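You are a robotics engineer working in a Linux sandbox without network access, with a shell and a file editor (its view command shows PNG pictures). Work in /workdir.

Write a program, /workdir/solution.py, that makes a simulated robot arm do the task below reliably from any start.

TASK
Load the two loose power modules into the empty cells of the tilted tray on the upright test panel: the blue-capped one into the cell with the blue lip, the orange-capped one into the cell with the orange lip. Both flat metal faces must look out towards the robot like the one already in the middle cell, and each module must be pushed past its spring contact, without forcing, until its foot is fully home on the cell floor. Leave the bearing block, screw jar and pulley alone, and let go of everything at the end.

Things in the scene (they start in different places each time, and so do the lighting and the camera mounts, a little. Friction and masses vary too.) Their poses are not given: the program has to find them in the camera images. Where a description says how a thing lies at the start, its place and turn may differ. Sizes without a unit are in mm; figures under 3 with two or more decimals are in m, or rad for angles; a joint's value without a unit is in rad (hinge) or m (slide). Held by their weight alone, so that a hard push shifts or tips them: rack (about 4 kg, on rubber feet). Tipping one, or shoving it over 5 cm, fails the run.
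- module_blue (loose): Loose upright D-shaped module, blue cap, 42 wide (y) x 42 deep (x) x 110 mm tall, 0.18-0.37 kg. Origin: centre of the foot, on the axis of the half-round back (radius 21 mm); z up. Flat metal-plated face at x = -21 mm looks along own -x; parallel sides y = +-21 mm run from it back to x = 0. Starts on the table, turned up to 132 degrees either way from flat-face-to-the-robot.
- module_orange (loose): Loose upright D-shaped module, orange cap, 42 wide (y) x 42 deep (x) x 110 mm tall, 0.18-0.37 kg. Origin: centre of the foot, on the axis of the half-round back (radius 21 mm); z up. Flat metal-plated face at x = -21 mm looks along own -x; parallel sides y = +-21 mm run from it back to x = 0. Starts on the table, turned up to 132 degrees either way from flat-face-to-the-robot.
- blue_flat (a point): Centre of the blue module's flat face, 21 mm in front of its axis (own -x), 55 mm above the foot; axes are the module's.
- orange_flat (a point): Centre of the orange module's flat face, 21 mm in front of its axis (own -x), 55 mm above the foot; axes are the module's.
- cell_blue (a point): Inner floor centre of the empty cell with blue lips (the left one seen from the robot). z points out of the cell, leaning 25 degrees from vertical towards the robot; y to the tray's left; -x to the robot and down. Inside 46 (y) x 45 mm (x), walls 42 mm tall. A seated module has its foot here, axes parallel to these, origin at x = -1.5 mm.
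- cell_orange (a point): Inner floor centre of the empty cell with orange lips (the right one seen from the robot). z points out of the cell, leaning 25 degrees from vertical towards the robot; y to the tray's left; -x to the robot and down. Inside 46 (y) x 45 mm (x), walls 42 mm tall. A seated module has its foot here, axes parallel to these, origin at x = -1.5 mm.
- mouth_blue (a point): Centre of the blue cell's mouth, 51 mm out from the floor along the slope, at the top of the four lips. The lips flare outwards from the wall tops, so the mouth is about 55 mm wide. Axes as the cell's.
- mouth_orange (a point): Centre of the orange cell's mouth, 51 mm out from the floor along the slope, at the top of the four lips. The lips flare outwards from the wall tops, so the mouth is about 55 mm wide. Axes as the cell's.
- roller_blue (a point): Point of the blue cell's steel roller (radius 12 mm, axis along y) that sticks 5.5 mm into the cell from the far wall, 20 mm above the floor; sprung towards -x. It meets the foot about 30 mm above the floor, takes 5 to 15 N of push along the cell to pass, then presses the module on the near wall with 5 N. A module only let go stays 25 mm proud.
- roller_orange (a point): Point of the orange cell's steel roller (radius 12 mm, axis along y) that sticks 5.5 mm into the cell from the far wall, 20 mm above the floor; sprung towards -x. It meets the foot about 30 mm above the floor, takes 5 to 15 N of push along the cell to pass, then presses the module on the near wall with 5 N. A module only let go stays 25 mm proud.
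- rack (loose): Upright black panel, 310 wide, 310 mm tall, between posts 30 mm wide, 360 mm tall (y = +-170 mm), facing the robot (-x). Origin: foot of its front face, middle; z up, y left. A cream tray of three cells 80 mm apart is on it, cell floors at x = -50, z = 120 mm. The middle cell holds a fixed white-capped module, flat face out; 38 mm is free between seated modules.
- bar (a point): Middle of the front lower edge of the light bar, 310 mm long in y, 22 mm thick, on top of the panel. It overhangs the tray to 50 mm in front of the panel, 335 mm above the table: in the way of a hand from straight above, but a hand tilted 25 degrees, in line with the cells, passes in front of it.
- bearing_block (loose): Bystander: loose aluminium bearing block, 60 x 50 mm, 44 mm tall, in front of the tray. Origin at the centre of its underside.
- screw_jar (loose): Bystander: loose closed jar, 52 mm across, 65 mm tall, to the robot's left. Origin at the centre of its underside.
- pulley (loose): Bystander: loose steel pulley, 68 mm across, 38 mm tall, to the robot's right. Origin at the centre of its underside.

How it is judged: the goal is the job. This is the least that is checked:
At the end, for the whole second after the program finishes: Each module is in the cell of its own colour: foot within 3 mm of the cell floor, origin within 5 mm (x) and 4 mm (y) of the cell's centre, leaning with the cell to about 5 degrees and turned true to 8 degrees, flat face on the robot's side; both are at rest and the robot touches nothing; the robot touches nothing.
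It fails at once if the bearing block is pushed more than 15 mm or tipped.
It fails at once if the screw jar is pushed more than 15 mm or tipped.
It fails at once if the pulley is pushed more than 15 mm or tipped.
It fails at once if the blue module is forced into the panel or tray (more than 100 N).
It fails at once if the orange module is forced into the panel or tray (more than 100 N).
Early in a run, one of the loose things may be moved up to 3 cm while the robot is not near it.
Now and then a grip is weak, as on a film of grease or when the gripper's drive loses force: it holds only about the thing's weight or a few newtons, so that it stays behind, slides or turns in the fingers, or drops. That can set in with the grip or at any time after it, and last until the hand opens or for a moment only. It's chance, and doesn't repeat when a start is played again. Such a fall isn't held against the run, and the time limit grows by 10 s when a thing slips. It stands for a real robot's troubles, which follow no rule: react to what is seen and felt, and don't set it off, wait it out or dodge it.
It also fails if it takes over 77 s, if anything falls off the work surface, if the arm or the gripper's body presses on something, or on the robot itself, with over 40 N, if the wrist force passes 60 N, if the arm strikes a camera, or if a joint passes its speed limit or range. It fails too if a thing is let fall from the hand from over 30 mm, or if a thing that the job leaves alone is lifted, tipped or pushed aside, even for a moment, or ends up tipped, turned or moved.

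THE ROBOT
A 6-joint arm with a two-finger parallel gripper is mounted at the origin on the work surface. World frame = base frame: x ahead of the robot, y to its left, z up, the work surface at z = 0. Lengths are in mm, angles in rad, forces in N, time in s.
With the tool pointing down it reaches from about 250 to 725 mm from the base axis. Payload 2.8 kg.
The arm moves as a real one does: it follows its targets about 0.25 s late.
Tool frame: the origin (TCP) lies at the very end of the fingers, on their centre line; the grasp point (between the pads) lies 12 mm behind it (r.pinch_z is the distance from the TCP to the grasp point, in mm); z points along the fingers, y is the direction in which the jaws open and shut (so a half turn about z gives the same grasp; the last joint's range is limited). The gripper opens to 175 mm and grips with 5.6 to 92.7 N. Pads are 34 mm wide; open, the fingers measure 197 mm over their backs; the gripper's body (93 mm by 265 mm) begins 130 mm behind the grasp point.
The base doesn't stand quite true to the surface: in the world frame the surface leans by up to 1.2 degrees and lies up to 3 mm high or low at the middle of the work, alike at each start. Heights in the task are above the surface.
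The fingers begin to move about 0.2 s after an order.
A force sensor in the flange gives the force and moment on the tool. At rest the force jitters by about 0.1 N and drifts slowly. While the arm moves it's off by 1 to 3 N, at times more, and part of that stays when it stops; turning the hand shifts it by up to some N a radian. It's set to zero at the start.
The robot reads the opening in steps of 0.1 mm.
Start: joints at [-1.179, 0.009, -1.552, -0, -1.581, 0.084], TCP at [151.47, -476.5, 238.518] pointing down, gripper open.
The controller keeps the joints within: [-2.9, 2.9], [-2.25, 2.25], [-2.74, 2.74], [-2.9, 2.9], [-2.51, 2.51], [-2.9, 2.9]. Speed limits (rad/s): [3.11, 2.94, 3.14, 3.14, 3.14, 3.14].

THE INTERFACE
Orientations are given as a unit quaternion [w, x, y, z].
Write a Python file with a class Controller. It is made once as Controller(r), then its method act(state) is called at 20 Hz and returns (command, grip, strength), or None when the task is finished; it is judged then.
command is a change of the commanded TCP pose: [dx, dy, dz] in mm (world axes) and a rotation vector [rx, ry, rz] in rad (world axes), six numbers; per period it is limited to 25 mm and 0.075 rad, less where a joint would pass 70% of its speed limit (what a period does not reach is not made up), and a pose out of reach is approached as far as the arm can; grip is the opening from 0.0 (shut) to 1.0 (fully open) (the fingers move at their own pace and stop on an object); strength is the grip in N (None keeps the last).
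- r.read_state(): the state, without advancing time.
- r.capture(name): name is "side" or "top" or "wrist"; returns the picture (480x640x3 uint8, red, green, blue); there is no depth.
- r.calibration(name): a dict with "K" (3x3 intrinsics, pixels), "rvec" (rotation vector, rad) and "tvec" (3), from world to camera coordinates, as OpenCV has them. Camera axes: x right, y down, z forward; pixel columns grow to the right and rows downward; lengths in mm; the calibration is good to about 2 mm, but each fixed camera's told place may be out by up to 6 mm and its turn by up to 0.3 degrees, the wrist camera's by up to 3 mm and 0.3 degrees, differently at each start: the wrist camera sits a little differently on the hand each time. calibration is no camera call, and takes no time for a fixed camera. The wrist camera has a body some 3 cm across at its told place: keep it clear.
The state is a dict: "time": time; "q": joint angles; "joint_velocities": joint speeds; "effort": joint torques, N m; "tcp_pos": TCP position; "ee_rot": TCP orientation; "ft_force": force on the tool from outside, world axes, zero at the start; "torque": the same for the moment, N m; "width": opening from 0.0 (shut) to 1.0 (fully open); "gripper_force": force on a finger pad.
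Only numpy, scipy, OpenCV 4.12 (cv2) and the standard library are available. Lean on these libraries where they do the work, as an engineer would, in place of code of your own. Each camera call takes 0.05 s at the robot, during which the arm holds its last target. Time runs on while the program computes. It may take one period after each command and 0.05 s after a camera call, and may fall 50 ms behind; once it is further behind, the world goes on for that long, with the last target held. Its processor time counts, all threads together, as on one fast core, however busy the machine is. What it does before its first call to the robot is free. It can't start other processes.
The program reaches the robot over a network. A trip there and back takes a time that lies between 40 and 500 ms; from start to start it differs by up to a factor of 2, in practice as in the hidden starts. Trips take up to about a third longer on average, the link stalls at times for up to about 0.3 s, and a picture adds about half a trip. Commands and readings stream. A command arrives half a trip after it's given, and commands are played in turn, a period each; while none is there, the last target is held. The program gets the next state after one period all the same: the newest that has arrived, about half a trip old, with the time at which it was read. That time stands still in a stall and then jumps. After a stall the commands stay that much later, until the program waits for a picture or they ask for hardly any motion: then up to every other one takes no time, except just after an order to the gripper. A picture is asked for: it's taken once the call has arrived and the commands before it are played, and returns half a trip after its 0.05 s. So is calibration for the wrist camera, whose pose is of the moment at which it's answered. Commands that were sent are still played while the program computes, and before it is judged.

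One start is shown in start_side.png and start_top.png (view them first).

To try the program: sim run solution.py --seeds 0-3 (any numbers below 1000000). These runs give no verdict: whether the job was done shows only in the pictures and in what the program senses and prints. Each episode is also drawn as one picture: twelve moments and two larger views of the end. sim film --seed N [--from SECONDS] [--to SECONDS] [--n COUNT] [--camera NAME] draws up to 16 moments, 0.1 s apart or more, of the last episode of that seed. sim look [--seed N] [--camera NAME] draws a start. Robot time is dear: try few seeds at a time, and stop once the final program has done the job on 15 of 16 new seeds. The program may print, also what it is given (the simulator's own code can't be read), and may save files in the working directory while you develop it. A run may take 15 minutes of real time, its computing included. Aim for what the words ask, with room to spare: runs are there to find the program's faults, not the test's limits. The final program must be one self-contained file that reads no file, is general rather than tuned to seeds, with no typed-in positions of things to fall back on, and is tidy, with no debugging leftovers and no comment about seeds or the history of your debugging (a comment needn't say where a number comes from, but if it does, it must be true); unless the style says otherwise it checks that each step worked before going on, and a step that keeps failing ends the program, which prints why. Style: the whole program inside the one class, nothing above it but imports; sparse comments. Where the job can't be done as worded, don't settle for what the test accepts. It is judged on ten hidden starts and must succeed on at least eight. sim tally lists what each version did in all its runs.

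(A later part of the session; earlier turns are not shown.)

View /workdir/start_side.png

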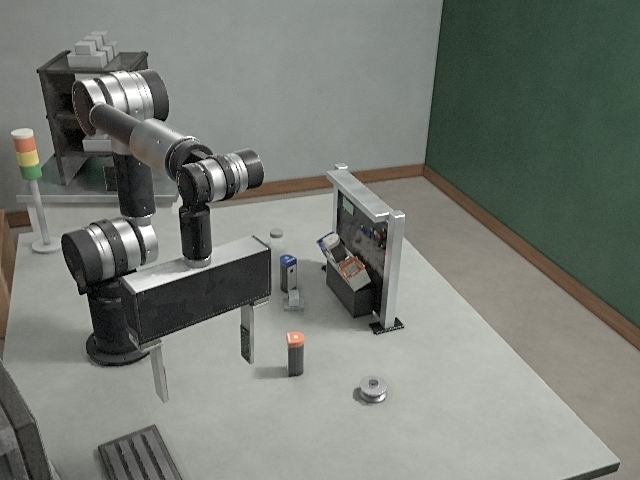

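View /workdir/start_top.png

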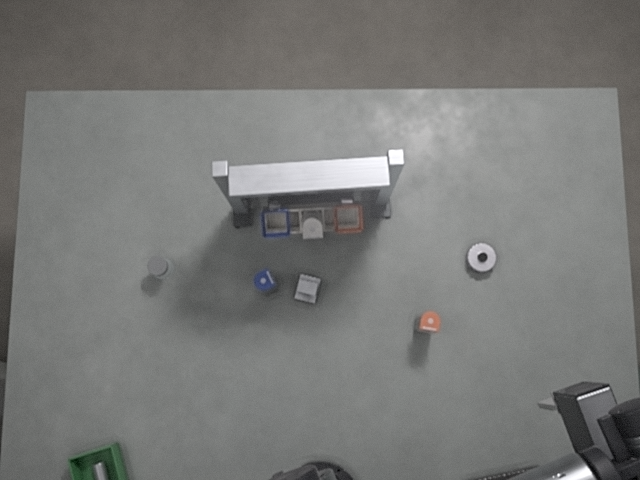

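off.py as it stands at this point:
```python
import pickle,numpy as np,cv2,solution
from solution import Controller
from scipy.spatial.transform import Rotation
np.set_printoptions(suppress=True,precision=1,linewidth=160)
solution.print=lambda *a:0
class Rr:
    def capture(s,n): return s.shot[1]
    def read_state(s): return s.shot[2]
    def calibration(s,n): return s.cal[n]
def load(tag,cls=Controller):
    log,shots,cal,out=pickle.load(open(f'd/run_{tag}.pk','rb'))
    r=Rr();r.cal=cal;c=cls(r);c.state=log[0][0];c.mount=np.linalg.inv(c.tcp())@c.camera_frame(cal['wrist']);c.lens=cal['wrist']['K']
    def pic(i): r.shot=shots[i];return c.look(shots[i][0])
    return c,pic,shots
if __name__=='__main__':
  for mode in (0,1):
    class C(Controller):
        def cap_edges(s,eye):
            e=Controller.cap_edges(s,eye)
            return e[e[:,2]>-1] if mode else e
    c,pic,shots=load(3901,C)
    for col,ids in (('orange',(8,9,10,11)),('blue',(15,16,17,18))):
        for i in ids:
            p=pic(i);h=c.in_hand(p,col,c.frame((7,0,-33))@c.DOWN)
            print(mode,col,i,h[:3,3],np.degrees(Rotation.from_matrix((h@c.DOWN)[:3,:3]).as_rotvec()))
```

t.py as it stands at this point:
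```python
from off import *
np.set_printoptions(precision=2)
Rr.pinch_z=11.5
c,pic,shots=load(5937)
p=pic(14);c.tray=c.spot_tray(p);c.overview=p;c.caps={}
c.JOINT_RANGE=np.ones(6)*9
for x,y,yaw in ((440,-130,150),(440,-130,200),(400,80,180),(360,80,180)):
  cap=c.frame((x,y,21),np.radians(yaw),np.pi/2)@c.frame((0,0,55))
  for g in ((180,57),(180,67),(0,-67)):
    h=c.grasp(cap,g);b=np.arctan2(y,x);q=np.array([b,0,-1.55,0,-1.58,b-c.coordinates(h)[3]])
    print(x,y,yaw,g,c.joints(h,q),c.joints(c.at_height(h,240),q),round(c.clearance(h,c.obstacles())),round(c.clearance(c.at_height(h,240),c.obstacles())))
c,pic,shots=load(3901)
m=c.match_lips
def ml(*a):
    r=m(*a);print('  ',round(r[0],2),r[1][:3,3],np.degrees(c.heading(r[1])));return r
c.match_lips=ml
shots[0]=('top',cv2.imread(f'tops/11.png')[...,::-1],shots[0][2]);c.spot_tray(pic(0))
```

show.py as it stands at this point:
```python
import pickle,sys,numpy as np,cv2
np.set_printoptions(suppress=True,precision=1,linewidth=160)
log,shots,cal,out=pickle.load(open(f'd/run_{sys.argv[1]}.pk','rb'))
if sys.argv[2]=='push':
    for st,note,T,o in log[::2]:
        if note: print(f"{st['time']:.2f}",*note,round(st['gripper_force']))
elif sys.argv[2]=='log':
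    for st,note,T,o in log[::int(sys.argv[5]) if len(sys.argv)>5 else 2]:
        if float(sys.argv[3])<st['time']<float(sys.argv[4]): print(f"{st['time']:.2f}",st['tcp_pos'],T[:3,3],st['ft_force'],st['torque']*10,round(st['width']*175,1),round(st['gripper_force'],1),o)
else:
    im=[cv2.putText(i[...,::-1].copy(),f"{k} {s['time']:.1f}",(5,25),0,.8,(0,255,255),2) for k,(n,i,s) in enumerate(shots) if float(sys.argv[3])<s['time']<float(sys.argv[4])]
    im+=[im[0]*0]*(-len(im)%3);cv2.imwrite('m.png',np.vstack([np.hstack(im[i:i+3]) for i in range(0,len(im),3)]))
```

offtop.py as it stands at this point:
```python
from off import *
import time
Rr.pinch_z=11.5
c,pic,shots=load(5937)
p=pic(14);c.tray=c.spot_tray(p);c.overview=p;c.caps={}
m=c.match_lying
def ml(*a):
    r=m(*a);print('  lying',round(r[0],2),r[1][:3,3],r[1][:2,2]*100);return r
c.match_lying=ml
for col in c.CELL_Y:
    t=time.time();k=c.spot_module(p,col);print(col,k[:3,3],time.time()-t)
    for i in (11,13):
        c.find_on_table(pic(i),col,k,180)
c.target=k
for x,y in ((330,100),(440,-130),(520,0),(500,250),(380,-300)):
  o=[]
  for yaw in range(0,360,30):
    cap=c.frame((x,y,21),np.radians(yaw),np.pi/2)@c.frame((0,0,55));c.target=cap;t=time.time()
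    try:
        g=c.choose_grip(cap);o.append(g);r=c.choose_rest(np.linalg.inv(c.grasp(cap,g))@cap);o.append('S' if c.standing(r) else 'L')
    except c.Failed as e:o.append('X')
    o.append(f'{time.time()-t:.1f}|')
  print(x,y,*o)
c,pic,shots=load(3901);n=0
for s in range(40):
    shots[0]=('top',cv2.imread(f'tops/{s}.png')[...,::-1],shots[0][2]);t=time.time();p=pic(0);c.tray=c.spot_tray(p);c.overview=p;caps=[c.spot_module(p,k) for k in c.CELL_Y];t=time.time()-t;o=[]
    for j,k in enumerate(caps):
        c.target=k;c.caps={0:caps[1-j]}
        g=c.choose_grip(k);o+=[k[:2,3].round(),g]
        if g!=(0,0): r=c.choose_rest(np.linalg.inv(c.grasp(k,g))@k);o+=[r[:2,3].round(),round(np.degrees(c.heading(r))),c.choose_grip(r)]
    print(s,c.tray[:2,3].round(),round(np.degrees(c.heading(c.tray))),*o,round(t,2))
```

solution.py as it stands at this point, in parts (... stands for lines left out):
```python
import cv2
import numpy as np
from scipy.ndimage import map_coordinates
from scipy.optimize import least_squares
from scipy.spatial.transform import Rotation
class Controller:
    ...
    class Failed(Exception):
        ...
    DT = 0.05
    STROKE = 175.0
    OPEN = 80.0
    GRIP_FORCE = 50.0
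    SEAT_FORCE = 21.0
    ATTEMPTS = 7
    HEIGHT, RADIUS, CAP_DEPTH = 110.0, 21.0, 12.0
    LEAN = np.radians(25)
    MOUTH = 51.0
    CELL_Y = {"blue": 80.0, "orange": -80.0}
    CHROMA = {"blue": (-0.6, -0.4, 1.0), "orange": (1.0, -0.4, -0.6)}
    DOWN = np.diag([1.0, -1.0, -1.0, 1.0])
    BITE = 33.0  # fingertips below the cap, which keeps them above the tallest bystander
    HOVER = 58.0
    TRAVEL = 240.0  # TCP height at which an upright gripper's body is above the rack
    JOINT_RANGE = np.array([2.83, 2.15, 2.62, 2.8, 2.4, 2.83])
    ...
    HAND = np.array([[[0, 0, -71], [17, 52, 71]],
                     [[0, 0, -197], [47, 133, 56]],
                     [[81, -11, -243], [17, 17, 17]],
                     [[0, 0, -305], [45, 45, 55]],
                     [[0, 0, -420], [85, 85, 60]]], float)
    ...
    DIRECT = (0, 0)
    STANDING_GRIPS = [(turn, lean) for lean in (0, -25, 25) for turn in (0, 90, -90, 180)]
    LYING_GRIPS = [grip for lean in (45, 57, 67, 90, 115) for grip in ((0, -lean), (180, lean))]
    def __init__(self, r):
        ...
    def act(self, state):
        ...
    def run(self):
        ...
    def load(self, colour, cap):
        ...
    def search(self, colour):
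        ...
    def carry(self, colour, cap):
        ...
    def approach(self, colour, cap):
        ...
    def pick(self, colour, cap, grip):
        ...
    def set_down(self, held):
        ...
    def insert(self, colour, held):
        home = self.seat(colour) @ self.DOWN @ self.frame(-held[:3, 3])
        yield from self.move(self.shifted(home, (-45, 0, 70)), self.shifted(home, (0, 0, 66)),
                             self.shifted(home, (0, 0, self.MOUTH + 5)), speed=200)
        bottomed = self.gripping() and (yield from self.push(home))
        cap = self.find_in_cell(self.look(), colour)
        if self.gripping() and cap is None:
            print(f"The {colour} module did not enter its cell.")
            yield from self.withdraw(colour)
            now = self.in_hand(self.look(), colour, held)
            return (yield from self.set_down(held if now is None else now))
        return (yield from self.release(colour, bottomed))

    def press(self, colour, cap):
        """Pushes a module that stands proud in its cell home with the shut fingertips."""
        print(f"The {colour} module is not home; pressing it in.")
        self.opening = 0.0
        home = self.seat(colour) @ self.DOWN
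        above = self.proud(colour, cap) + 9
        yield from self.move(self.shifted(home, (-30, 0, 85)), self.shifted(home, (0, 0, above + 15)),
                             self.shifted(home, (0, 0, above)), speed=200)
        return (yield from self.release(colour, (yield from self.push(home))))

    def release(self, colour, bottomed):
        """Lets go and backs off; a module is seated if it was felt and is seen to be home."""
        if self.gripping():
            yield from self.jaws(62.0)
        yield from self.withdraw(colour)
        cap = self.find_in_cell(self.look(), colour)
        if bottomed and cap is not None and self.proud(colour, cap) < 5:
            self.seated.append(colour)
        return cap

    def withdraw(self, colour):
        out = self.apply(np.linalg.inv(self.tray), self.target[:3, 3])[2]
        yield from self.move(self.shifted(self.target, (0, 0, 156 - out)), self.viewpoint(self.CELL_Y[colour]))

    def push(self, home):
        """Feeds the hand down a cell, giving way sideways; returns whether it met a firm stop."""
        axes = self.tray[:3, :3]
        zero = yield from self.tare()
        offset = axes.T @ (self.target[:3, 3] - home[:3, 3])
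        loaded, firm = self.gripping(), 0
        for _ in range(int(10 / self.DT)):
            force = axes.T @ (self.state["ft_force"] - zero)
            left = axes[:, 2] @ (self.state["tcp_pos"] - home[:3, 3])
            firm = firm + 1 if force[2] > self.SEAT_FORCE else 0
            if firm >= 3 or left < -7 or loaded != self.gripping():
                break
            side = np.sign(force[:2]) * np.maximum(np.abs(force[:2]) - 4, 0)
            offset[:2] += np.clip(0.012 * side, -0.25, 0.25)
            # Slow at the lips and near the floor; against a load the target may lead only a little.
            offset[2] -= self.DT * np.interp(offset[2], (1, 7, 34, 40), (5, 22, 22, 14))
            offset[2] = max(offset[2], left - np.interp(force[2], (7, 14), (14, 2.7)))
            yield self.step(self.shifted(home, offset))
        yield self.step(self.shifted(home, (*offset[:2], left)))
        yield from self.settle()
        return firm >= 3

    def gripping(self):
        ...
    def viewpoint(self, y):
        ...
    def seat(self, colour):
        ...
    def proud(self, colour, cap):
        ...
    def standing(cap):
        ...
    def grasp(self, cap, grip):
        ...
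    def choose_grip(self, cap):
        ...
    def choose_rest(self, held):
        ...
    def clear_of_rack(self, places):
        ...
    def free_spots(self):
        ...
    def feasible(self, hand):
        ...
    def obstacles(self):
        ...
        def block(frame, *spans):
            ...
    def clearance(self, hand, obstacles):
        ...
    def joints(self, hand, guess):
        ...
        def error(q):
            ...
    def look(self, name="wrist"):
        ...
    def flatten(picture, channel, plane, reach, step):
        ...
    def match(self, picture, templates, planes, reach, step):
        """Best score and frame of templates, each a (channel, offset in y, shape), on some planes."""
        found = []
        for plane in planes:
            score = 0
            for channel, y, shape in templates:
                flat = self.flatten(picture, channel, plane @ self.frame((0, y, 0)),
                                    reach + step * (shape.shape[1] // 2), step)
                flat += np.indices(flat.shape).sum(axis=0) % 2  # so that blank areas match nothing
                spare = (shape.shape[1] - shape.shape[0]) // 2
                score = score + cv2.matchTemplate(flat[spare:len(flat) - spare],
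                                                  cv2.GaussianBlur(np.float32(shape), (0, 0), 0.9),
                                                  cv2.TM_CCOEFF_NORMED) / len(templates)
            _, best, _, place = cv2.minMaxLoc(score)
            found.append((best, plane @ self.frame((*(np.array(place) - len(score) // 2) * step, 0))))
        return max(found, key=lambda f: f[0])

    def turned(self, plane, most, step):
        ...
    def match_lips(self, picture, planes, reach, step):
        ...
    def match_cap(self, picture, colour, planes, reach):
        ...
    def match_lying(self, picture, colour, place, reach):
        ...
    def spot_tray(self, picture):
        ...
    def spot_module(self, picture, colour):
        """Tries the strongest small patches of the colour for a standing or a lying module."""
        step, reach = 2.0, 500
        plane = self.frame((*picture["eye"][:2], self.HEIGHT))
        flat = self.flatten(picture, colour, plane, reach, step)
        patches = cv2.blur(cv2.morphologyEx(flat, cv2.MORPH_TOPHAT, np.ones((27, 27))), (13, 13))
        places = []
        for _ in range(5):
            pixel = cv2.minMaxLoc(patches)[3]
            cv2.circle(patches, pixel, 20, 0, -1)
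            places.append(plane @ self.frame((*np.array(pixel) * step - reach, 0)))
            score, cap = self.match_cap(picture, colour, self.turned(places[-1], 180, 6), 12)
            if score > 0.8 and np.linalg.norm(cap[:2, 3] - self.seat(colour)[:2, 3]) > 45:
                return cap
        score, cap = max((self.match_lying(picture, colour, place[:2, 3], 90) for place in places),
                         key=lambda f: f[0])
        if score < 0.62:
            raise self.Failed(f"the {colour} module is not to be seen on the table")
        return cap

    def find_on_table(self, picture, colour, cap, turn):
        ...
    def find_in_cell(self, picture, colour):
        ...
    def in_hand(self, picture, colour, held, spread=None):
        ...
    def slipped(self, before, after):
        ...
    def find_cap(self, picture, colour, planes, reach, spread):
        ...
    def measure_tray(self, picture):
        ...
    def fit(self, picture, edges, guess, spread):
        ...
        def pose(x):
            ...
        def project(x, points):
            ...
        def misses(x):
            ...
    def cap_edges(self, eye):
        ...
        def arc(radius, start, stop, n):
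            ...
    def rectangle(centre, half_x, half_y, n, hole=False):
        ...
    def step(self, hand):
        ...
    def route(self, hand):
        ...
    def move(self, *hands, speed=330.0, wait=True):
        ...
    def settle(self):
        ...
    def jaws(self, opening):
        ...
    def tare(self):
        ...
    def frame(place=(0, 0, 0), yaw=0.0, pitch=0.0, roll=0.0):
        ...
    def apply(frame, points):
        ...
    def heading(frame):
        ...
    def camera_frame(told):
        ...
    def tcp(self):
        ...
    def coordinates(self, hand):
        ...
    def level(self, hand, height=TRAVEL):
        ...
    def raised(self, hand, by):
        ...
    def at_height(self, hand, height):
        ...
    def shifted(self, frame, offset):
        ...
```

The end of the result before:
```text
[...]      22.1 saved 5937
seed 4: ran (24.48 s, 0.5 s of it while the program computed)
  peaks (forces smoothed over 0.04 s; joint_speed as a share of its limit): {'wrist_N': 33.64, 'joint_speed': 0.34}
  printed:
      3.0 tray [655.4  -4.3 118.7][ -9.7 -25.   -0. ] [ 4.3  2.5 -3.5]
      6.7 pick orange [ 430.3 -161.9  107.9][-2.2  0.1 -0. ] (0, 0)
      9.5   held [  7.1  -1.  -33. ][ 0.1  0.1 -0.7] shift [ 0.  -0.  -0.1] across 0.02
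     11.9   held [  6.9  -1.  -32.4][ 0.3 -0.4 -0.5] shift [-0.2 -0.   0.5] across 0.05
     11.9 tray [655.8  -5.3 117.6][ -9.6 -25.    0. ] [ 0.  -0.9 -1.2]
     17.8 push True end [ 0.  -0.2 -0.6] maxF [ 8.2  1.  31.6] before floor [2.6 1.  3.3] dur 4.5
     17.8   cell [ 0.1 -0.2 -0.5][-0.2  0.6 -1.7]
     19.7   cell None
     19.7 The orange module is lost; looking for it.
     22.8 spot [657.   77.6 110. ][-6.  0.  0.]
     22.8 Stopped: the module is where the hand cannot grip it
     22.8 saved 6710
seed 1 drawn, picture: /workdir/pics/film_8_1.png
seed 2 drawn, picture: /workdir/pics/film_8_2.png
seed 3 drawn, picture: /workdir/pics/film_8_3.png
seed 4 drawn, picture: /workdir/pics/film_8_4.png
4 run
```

```bash
cd /workdir; cat > t.py <<'E'
from off import *
Rr.pinch_z=11.5
ims=[]
for tag,col,ids in ((19899,'orange',(7,8)),(5937,'orange',(7,8)),(6710,'orange',(7,8)),(18451,'orange',(7,8,9)),(18451,'blue',(15,16))):
    c,pic,shots=load(tag);c.tray=c.spot_tray(pic(0));c.measure_tray(pic(1));c.measure_tray(pic(6))
    m=c.match_cap
    def ml(*a):
        r=m(*a);print('  ',round(r[0],2),(np.linalg.inv(c.seat(col))@r[1])[:3,3]);return r
    c.match_cap=ml
    for i in ids:
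        k=c.find_in_cell(pic(i),col);print(tag,i,k is not None)
        ims.append(cv2.resize(shots[i][1][(200 if i==ids[0] else 50):,260:420,::-1][:160],None,fx=3,fy=3,interpolation=2))
ims.append(ims[0]*0);cv2.imwrite('m.png',np.vstack([np.hstack(ims[i:i+4]) for i in (0,4,8)]))
E
python3 t.py; python3 show.py 18451 log 5.0 13 2 | head -50
```

View /workdir/m.png

```text
   0.85 [ 1.  0. -0.]
19899 7 True
   0.84 [ 0.  2. 48.]
19899 8 False
   0.81 [ 1.  0. -0.]
5937 7 True
   0.86 [ 0.  2. 48.]
5937 8 False
   0.81 [ 5.  0. 12.]
6710 7 True
   0.87 [-1.  2. 48.]
6710 8 False
   0.78 [2. 1. 0.]
18451 7 True
   0.86 [-1.  0. 24.]
18451 8 True
   0.86 [-1.  0. 24.]
18451 9 True
   0.78 [0. 1. 0.]
18451 15 True
   0.84 [-2.  3. 48.]
18451 16 False
5.09 [ 487.4 -136.6  240.4] [ 483.3 -175.5  240. ] [ 0.5 -1.6 -2.3] [-0.4  0.   0. ] 80.0 0.0 80.0
5.18 [ 486.7 -151.7  240.3] [ 483.3 -175.5  240. ] [-0.2 -2.  -1.4] [-1.   0.1 -0.1] 80.0 0.0 80.0
5.29 [ 485.9 -164.3  240. ] [ 483.3 -175.5  240. ] [-0.6 -0.6 -1. ] [-0.9 -0.1 -0.2] 80.0 0.0 80.0
5.39 [ 485.3 -170.4  240. ] [ 483.3 -175.5  240. ] [-0.9 -0.4 -0.5] [-0.9 -0.  -0.1] 80.0 0.0 80.0
5.49 [ 484.5 -172.8  240.1] [ 483.3 -175.5  240. ] [-0.7 -0.5 -0.1] [-0.2 -0.  -0. ] 80.0 0.0 80.0
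5.59 [ 484.1 -174.   240.3] [ 483.3 -175.5  240. ] [-0.9  0.   0. ] [-0.1 -0.2 -0. ] 80.0 0.0 80.0
5.69 [ 483.8 -174.6  240.4] [ 483.3 -175.5  240. ] [-0.2 -0.3 -0. ] [0.  0.1 0.2] 80.0 0.0 80.0
5.98 [ 483.4 -175.4  240.3] [ 477.1 -174.   240. ] [-0.5 -0.5  0.3] [-0.  0. -0.] 80.0 0.0 80.0
6.08 [ 483.3 -175.5  240.3] [ 476.1 -173.7  218.4] [-0.5 -0.7  0. ] [0.  0.  0.1] 80.0 0.0 80.0
6.18 [ 482.8 -175.4  240. ] [ 476.1 -173.7  185.5] [ 0.6 -0.2  1.1] [-0.4 -1.4  0.1] 80.0 0.0 80.0
6.28 [ 479.4 -174.6  234.7] [ 476.1 -173.7  155.8] [-0.8 -1.2  2. ] [0.1 0.5 0.2] 80.0 0.0 80.0
6.38 [ 478.2 -174.4  219. ] [ 476.1 -173.7  139.3] [-1.  -0.2  0.8] [0.1 0.1 0.1] 80.0 0.0 80.0
6.48 [ 477.4 -174.2  196.2] [ 476.1 -173.7  136. ] [0.2 0.5 1.2] [0.  0.1 0.2] 80.0 0.0 80.0
6.58 [ 476.6 -174.   173.4] [ 476.1 -173.7  136. ] [ 0.6 -1.3 -1.6] [ 0.  -0.1  0.1] 80.0 0.0 80.0
6.68 [ 475.6 -173.7  155.8] [ 476.1 -173.7  136. ] [-0.7 -0.4 -2.8] [0.2 0.2 0.2] 80.0 0.0 80.0
6.78 [ 475.7 -173.7  146.2] [ 476.1 -173.7  136. ] [ 0.3 -0.7 -1.2] [ 0.3 -0.1  0.1] 80.0 0.0 80.0
6.88 [ 476.2 -173.9  141.6] [ 476.1 -173.7  136. ] [ 0.2 -0.7  0.4] [-0.  0. -0.] 80.0 0.0 80.0
6.98 [ 476.4 -173.9  139.3] [ 476.1 -173.7  136. ] [-0.2 -0.8  0.4] [ 0.2 -0.   0.3] 80.0 0.0 80.0
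7.08 [ 476.4 -173.9  138. ] [ 476.1 -173.7  134.5] [-0.7 -0.6  0.3] [ 0.  -0.1  0.2] 80.0 0.0 80.0
7.32 [ 476.2 -173.9  136.7] [ 476.1 -173.4  127.2] [-1.3 -0.8  0.3] [-0.   0.   0.1] 80.0 0.0 80.0
7.42 [ 476.3 -173.9  136.2] [ 476.1 -173.3  114. ] [-0.4 -0.7  0.6] [0.  0.1 0. ] 80.0 0.0 80.0
7.52 [ 476.5 -174.   133.6] [ 476.1 -173.3   99.3] [ 0.  -0.5  0.7] [-0.   0.1  0.2] 80.0 0.0 80.0
7.62 [ 476.5 -174.   127. ] [ 476.1 -173.3   86. ] [-0.  -1.4  1.7] [0.2 0.  0.2] 80.0 0.0 80.0
7.72 [ 476.3 -173.9  116.7] [ 476.1 -173.3   78.7] [-0.3 -0.9 -0.2] [0.1 0.1 0.1] 80.0 0.0 80.0
7.82 [ 476.  -173.8  104.4] [ 476.1 -173.3   77.2] [-1.2 -0.9  0.7] [ 0.  -0.2  0.2] 80.0 0.0 80.0
7.92 [ 475.6 -173.7   92.9] [ 476.1 -173.3   77.2] [-0.7 -1.2 -0.3] [0.1 0.  0.1] 80.0 0.0 80.0
8.02 [ 475.5 -173.6   85. ] [ 476.1 -173.3   77.2] [-0.3 -0.8  0. ] [ 0.3 -0.1  0.1] 80.0 0.0 80.0
8.12 [ 475.7 -173.6   81.1] [ 476.1 -173.3   77.2] [-0.2 -0.4  0.5] [0.1 0.  0.1] 80.0 0.0 80.0
8.22 [ 476.1 -173.7   79.4] [ 476.1 -173.3   77.2] [-0.6 -0.8  0. ] [0.  0.  0.1] 80.0 0.0 80.0
8.32 [ 476.2 -173.8   78.7] [ 476.1 -173.3   77.2] [-0.4 -0.6  0. ] [ 0.2 -0.1  0. ] 80.0 0.0 0.0
8.42 [ 476.2 -173.8   78.2] [ 476.1 -173.3   77.2] [-0.3 -0.7  0.1] [ 0.1 -0.  -0. ] 80.0 0.0 0.0
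8.52 [ 476.2 -173.7   77.9] [ 476.1 -173.3   77.2] [-0.1 -0.9  0.2] [0.2 0.  0.1] 80.0 0.0 0.0
8.62 [ 476.1 -173.7   77.7] [ 476.1 -173.3   77.2] [-0.4 -1.  -0.1] [ 0.2 -0.   0.1] 75.9 0.0 0.0
8.72 [ 476.1 -173.7   77.6] [ 476.1 -173.3   77.2] [-0.2 -0.9 -0. ] [-0.  -0.   0.1] 54.6 0.0 0.0
8.82 [ 476.1 -173.7   77.6] [ 476.1 -173.3   77.2] [-0.3 -0.7  0.9] [0.5 0.5 0.1] 41.8 50.0 0.0
8.92 [ 476.1 -173.7   77.6] [ 476.1 -173.3   77.2] [-0.7 -1.2  0.6] [-0.2  0.9  0. ] 41.8 50.0 0.0
9.14 [ 476.2 -173.4   77.6] [ 476.1 -173.3   79.6] [-0.3 -1.5 -0.1] [-1.7  0.3  0.1] 41.8 50.0 0.0
9.24 [ 476.2 -173.4   77.6] [ 476.1 -173.3   84.4] [-0.4 -1.4 -0.3] [-1.7  0.2  0.2] 41.8 50.0 0.0
9.34 [ 476.2 -173.4   77.5] [ 476.1 -173.3   88.4] [-0.5 -1.4 -0.1] [-1.6  0.4  0.2] 41.8 50.0 0.0
9.44 [ 475.8 -173.2   77.6] [ 476.1 -173.3   89.2] [ 0.9 -1.3 -2.7] [-0.3 -1.1  0.2] 41.8 50.0 0.0
9.54 [ 474.3 -172.8   79.7] [ 476.1 -173.3   89.2] [-0.6 -1.2 -3.9] [0.4 0.5 0.1] 41.8 50.0 0.0
9.62 [ 475.  -173.    82.9] [ 476.1 -173.3   89.2] [-0.6 -0.9 -2.9] [ 0.2 -0.3  0.2] 41.8 50.0 0.0
9.74 [ 476.  -173.2   86.9] [ 476.1 -173.3   89.2] [ 0.2 -0.9 -2.8] [ 0.2 -0.3  0.1] 41.8 50.0 0.0
9.84 [ 476.1 -173.3   88.2] [ 476.1 -173.3   92.4] [-0.5 -0.8 -2.8] [ 0.1 -0.   0.3] 41.8 50.0 0.0
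10.08 [ 476.1 -173.2   89.1] [ 476.1 -173.3  108.7] [-0.3 -0.7 -3. ] [ 0.  -0.2  0. ] 41.8 50.0 0.0
10.18 [ 475.8 -173.2   90. ] [ 476.1 -173.3  137.9] [-0.7 -1.3 -4.2] [ 0.  -0.2  0.1] 41.8 50.0 0.0
10.28 [ 475.3 -173.    95.5] [ 476.1 -173.3  170.4] [-0.3 -1.  -5.2] [0.3 0.1 0.2] 41.8 50.0 0.0
10.38 [ 475.4 -173.1  110.2] [ 476.1 -173.3  202.9] [-1.2 -0.2 -4.5] [ 0.1  0.1 -0. ] 41.8 50.0 0.0
10.48 [ 476.4 -173.3  133.4] [ 476.1 -173.3  235.4] [-1.1 -0.6 -4.3] [ 0.1 -0.2  0.2] 41.8 50.0 0.0
10.58 [ 477.3 -173.6  161.7] [ 476.3 -160.   240. ] [ 0.5 -0.7 -3.5] [ 0.2 -0.1  0.1] 41.8 50.0 0.0
```

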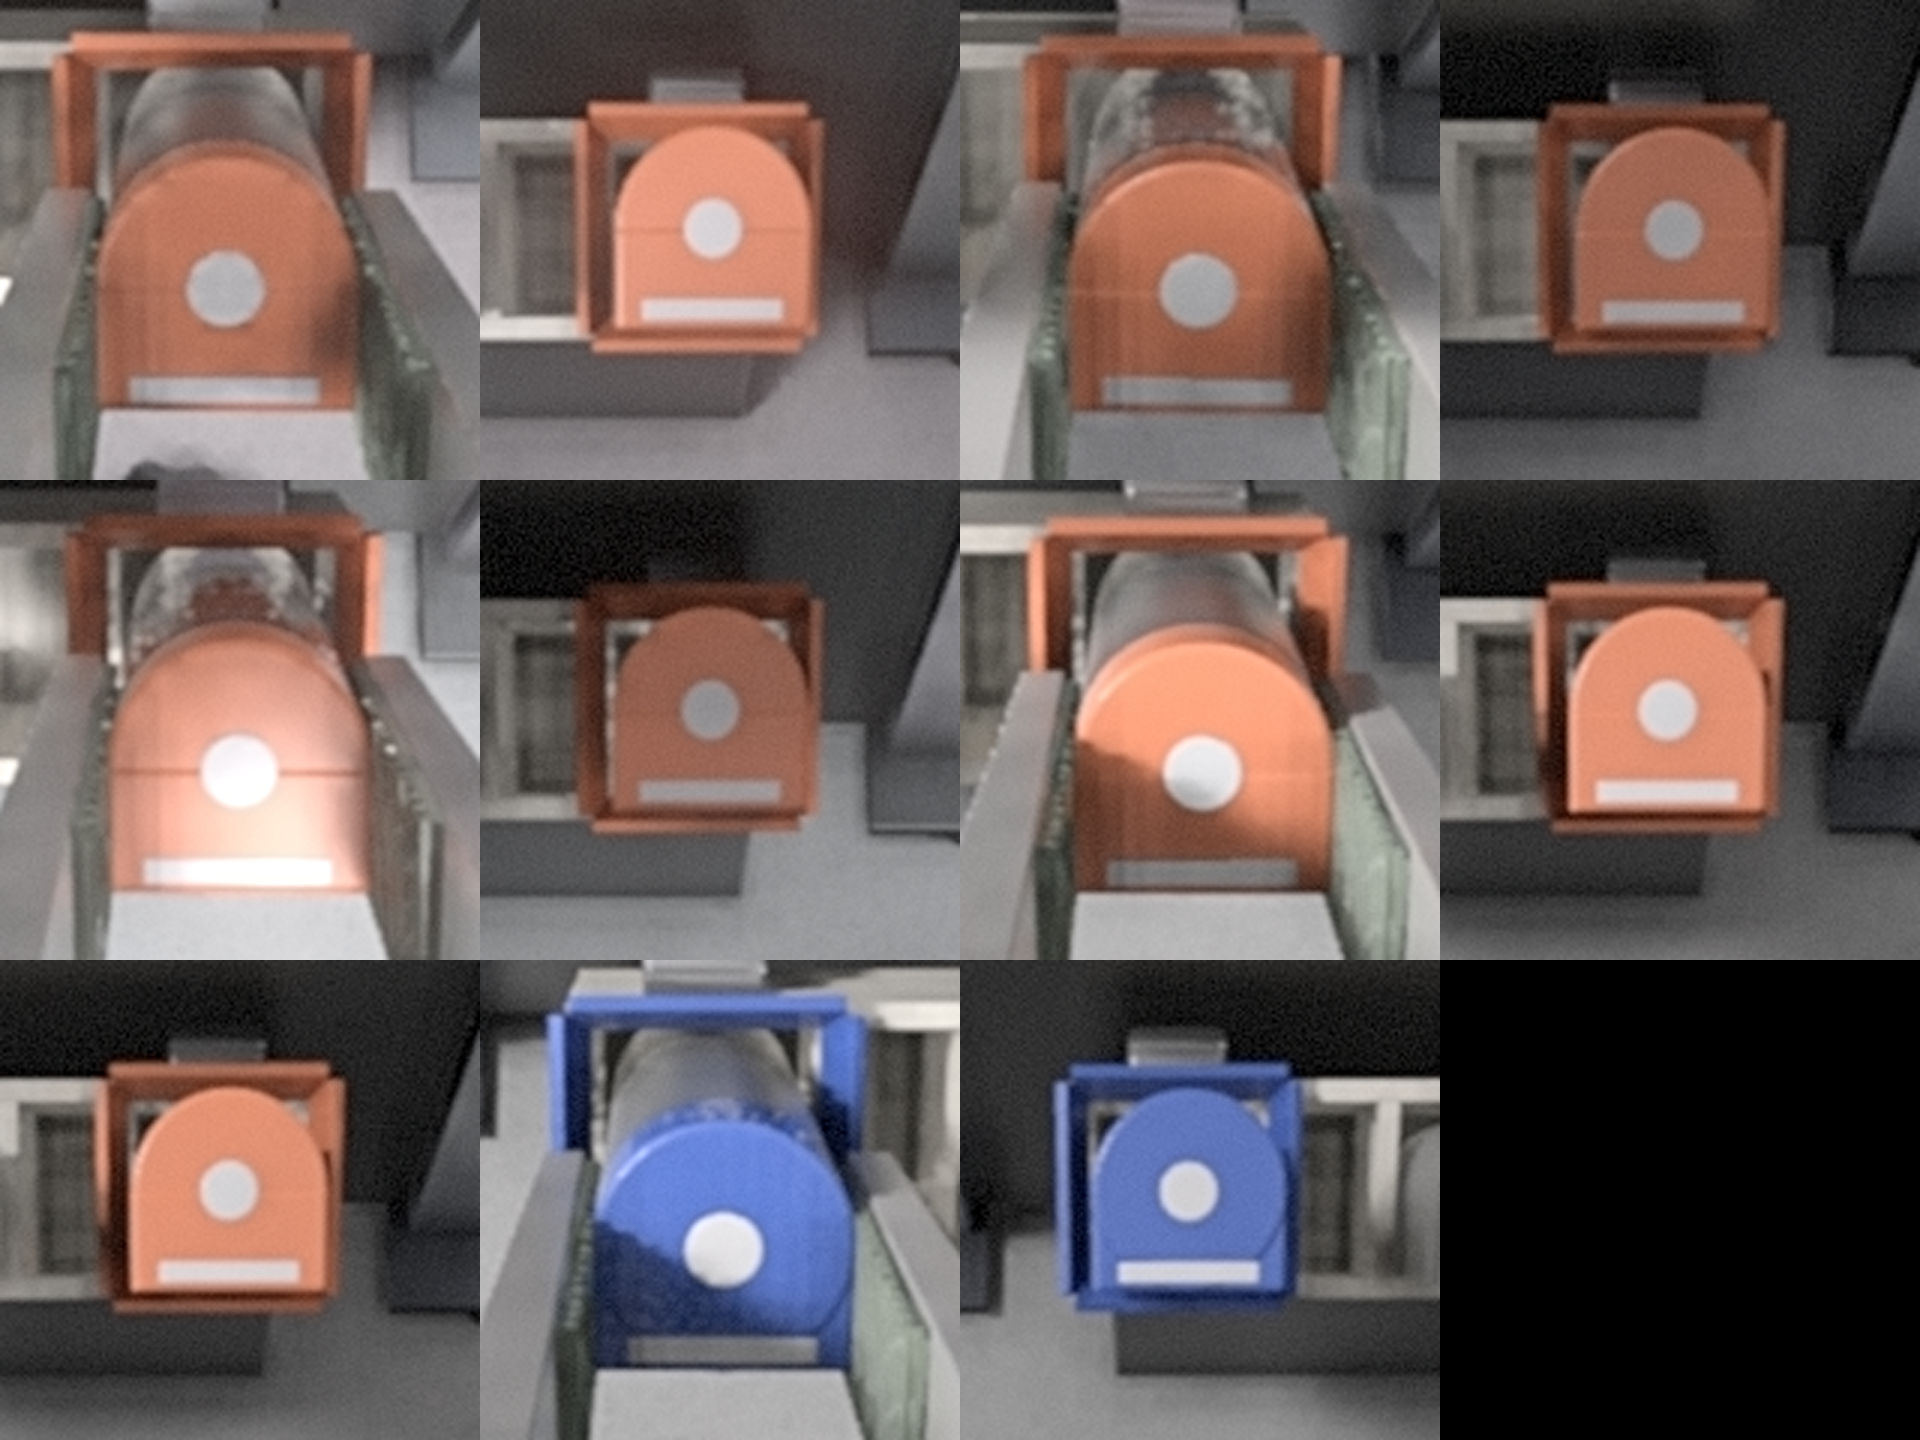

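```bash
cd /workdir; python3 - <<'E'
s=open('solution.py').read()
a=s.index("        bottomed = self.gripping() and");b=s.index("    def withdraw(")
s=s[:a]+'''        bottomed = self.gripping() and (yield from self.push(home))
        if not bottomed and self.gripping() and self.find_in_cell(self.look(), colour) is None:
            print(f"The {colour} module did not enter its cell.")
            yield from self.withdraw(colour)
            now = self.in_hand(self.look(), colour, held)
            return (yield from self.set_down(held if now is None else now))
        return (yield from self.release(colour, bottomed))

    def press(self, colour, cap):
        """Pushes a module that stands proud in its cell home with the shut fingertips."""
        print(f"The {colour} module is not home; pressing it in.")
        self.opening = 0.0
        home = self.seat(colour) @ self.DOWN
        above = self.proud(colour, cap) + 9
        yield from self.move(self.shifted(home, (-30, 0, 85)), self.shifted(home, (0, 0, above + 15)),
                             self.shifted(home, (0, 0, above)), speed=200)
        bottomed = yield from self.push(home)
        yield from self.move(self.shifted(self.target, (0, 0, 6)))
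        return (yield from self.release(colour, bottomed))

    def release(self, colour, bottomed):
        """Lets go and backs off; a module is seated if it bottomed and is not seen to stand proud."""
        yield from self.jaws(62.0)
        cap = self.find_in_cell(self.look(), colour)
        if bottomed and (cap is None or self.proud(colour, cap) < 4):
            self.seated.append(colour)
        yield from self.withdraw(colour)
        return cap

'''+s[b:]
s=s.replace("returns whether it met a firm stop.","returns whether it met the floor.").replace("        return firm >= 3\n","        return firm >= 3 and left < 4\n")
s=s.replace('''                flat += np.indices(flat.shape).sum(axis=0) % 2  # so that blank areas match nothing
''','''                dither = np.float32(np.indices(flat.shape).sum(axis=0) % 2)  # blank areas must match nothing
                flat = np.maximum(flat, 0) + dither
''')
a=s.index("        places = []\n");b=s.index("        if score < 0.62:")
s=s[:a]+'''        for y in np.linspace(-80, 80, 5):
            mouth = self.apply(self.tray, np.array([0, y, self.MOUTH + 20]))
            cv2.circle(patches, np.int32((mouth[:2] - plane[:2, 3] + reach) / step), 27, 0, -1)
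        places = []
        for _ in range(3):
            pixel = cv2.minMaxLoc(patches)[3]
            cv2.circle(patches, pixel, 20, 0, -1)
            places.append(plane @ self.frame((*np.array(pixel) * step - reach, 0)))
            score, cap = self.match_cap(picture, colour, self.turned(places[-1], 180, 6), 12)
            if score > 0.8:
                return cap
        score, cap = max((self.match_lying(picture, colour, place[:2, 3], 90) for place in places),
                         key=lambda f: f[0])
'''+s[b:]
s=s.replace('''patches of the colour for a standing''','''patches of the colour, off the tray, for a standing''').replace("for a standing or a lying module.","as a standing or lying module.")
open('solution.py','w').write(s)
E
python3 offtop.py | cut -c1-110; cat solution.py devtail.py > dev.py; sim run dev.py --seeds 1,4,5,7
```

```text
seed 1: ran (49.86 s, 0.5 s of it while the program computed)
  peaks (forces smoothed over 0.04 s; joint_speed as a share of its limit): {'wrist_N': 34.91, 'joint_speed': 0.57}
  printed:
      3.0 tray [579.9  52.4 119.8][ 10.2 -25.    0. ] [-0.6 -7.7  0. ]
      6.7 pick orange [ 453.6 -234.9  111.5][11.3  0.1 -0. ] (0, 0)
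      9.4   held [  6.9  -3.1 -31.7][ 0.6 -0.7 -0.3] shift [-0.1  0.   0.4] across 0.02
     12.0   held [  7.1  -3.1 -32.2][ 0.5  0.2 -0.3] shift [ 0.  0. -0.] across 0.05
     12.0 tray [580.1  51.4 119.4][ 10.1 -25.    0. ] [-0.2 -1.1 -0.4]
     18.0 push True end [ 0.3 -0.1 -1.7] maxF [ 4.6  5.2 33.9] before floor [1.3 5.2 4.2] dur 4.7
     18.5   cell [-0.2 -0.5 -1.2][ 0.  -0.1 -0.2]
     23.9 pick blue [448.9  83.8 107.8][-28.1  -0.1   0. ] (0, -25)
     26.7   held [ 15.6  -3.  -27.7][  0.6 -21.5  -0.3] shift [-0.3  0.   1.1] across 0.02
     26.7 rest [346.8  42.1 110. ][55.1  0.   0. ]
     34.7 pick blue [349.   42.2 108.1][54.9  0.   0. ] (0, 0)
     37.5   held [  7.1  -3.  -33.4][ 0.4  0.6 -0.1] shift [ 0.3 -0.  -0.9] across 0.03
     40.1   held [  7.1  -3.  -33.7][0.3 0.7 0. ] shift [ 0.4 -0.  -1.1] across 0.02
     40.1 tray [579.8  52.3 119.4][ 10.1 -25.   -0. ] [-0.2  0.9  0.1]
     46.6 push True end [ 0.1 -0.1 -3.8] maxF [10.5  1.8 33.2] before floor [3.5 0.9 3. ] dur 5.050000000000001
     47.0   cell [-0.6 -0.2 -1.1][ 0.  -0.8 -0. ]
     48.5 Both modules are seated.
     48.5 saved 19899
seed 4: ran (39.1 s, 0.39 s of it while the program computed)
  peaks (forces smoothed over 0.04 s; joint_speed as a share of its limit): {'wrist_N': 35.23, 'joint_speed': 0.6}
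  printed:
      3.0 tray [655.4  -4.3 118.7][ -9.7 -25.   -0. ] [ 4.3  2.5 -3.5]
      6.7 pick orange [ 430.3 -161.9  107.9][-2.1  0.1 -0. ] (0, 0)
      9.5   held [  7.1  -1.  -33. ][ 0.1 -0.  -0.6] shift [ 0. -0. -0.] across 0.02
     11.9   held [  6.9  -1.  -32.5][ 0.3 -0.4 -0.5] shift [-0.1 -0.   0.5] across 0.04
     11.9 tray [655.8  -5.2 117.6][ -9.6 -25.   -0. ] [ 0.  -0.8 -1.2]
     17.8 push True end [ 0.1 -0.2 -0.5] maxF [ 8.4  1.  32.5] before floor [2.7 1.  3.1] dur 4.5
     18.3   cell [-0.5 -0.4  1.1][-0.  -0.4 -2.2]
     23.6 pick blue [479.2 275.6 103.5][-80.8   0.1  -0. ] (0, 0)
     26.4   held [  6.9  -0.8 -32.8][ 0.3  0.1 -0.2] shift [ 0.   0.  -0.1] across 0.02
     29.4   held [  6.8  -0.9 -33. ][ 0.2 -0.1 -0.3] shift [-0.  -0.1 -0.2] across 0.09
     29.4 tray [655.4  -4.3 117.4][ -9.6 -25.    0. ] [-0.6  0.8  0.1]
     35.7 push True end [-0.2 -0.2 -2.5] maxF [ 9.7  1.8 31.7] before floor [5.6 1.5 4.5] dur 5.0
     36.2   cell [-0.7 -0.1  0.2][-0.1 -0.5 -0.5]
     37.7 Both modules are seated.
     37.7 saved 6710
seed 5: ran (53.83 s, 0.37 s of it while the program computed)
  peaks (forces smoothed over 0.04 s; joint_speed as a share of its limit): {'wrist_N': 30.93, 'joint_speed': 0.61}
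  printed:
      3.0 tray [640.4   6.7 120.7][ -5.2 -25.    0. ] [ 19.2 -12.6  -8.2]
      7.6 pick blue [ 457.7 -274.2  109.4][-124.9    0.1   -0. ] (0, 0)
     10.4   held [  6.    0.2 -31.6][ 0.5 -0.9  0.1] shift [-0.1  0.1  0.4] across 0.06
     14.0   held [  6.5   0.  -28.3][-0.  -9.1 -0. ] shift [ 0.4 -0.1  3.6] across 1.59
     14.0 The blue module has moved in the fingers.
     14.0 rest [319.2 153.8 110. ][-5.2  0.   0. ]
     20.6 pick blue [315.9 155.  106.3][-5.8  0.1  0. ] (0, 0)
     23.3   held [  6.9  -0.1 -32.3][ 0.2 -1.4 -0.1] shift [-0.1  0.   0.4] across 0.09
     25.9   held [  6.7  -0.1 -31.9][-0.   0.1 -0.2] shift [-0.2  0.1  0.9] across 0.06
     25.9 tray [639.7   7.1 120.9][ -5.2 -25.    0. ] [-0.5  0.3  0.4]
     32.5 push True end [ 0.  -0.1 -4.6] maxF [10.3  1.1 28.4] before floor [5.2 1.1 3.6] dur 5.25
     33.0   cell [-1.8 -0.1 -4.6][ 0.3 -0.7 -0.4]
     38.5 pick orange [426.3 223.9 105.9][-76.   0.   0.] (0, 0)
     41.3   held [  6.9  -0.2 -33.7][ 0.1  1.4 -0.2] shift [ 0.2 -0.  -0.8] across 0.07
     44.2   held [  6.4  -0.2 -32.2][ 0.2  2.  -0.2] shift [-0.3 -0.   0.7] across 0.09
     44.2 tray [640.5   6.  121.4][ -5.2 -25.    0. ] [ 1.  -0.9  0.1]
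     50.5 push True end [-0.1  0.  -2.8] maxF [ 8.2  1.1 29.9] before floor [5.6 1.1 4.2] dur 4.9
     51.0   cell [-1.6  0.1 -4.1][-0.2 -1.6  0. ]
     52.5 Both modules are seated.
     52.5 saved 1899
seed 7: ran (66.56 s, 0.66 s of it while the program computed)
  peaks (forces smoothed over 0.04 s; joint_speed as a share of its limit): {'wrist_N': 35.1, 'joint_speed': 0.49}
  printed:
      3.3 tray [582.2  96.2 120.1][ -6.2 -25.    0. ] [-1.   3.7  0.6]
      8.3 pick orange [ 489.  -181.3  111.3][-62.9   0.1  -0. ] (90, 0)
     10.9   held [ -0.4  -1.8 -32.2][90.   0.6 -0.7] shift [-0.   0.   0.3] across 0.06
     10.9 rest [ 366. -115.  110.][-6.2  0.   0. ]
     18.4 pick orange [ 369.6 -112.9  111.2][-6.4  0.1 -0. ] (0, 0)
     21.1   held [  7.1  -1.7 -31.9][ 0.4 -0.6 -0.3] shift [-0.  -0.   0.3] across 0.07
     23.5   held [  7.1  -1.7 -31.8][ 0.4 -0.8 -0.1] shift [-0.  -0.   0.4] across 0.12
     23.5 tray [582.7  95.2 119.3][ -6.3 -25.    0. ] [ 0.2 -0.9 -1. ]
     29.4 push True end [ 0.1 -0.2 -0.9] maxF [ 9.1  1.9 33.3] before floor [2.8 1.9 4. ] dur 4.5
     29.9   cell [-0.8 -0.5 -0.4][ 0.   0.2 -0.1]
     36.5 pick blue [437.1 136.5 110.4][75.6  0.  -0.1] (90, 0)
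     39.1   held [ -0.3  -1.5 -30.7][89.3  2.4 -1.4] shift [-0.5 -0.   1.3] across 0.11
     39.1 rest [358.5 230.  110. ][-6.3  0.   0. ]
     47.2 pick blue [360.4 233.7 109.7][-6.6  0.  -0. ] (0, 0)
     50.8 The grip on the blue module did not hold.
     52.3 pick blue [361.  236.3 110.9][-6.5  0.  -0.1] (0, 0)
     55.0   held [  6.3  -1.7 -30.4][ 0.1 -0.1 -0.9] shift [-0.2  0.   0.5] across 0.02
     57.4   held [  6.2  -1.7 -29.6][ 0.2 -0.8 -0.5] shift [-0.3  0.   1.3] across 0.10
     57.4 tray [582.2  96.3 119.1][ -6.2 -25.    0. ] [-0.7  1.   0.1]
     63.3 push True end [ 0.4 -0.1 -0.9] maxF [ 7.3  1.8 32.9] before floor [1.5 1.4 4.2] dur 4.65
     63.8   cell [-0.2 -0.8 -0.2][-0.  -0.5 -0.1]
     65.2 Both modules are seated.
     65.2 saved 1672
seed 1 drawn, picture: /workdir/pics/film_12_1.png
seed 4 drawn, picture: /workdir/pics/film_12_4.png
seed 5 drawn, picture: /workdir/pics/film_12_5.png
seed 7 drawn, picture: /workdir/pics/film_12_7.png
4 run
Traceback (most recent call last):
  File "/workdir/offtop.py", line 5, in <module>
    p=pic(14);c.tray=c.spot_tray(p);c.overview=p;c.caps={}
  File "/workdir/off.py", line 13, in pic
    def pic(i): r.shot=shots[i];return c.look(shots[i][0])
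                       ~~~~~^^^
IndexError: list index out of range
```

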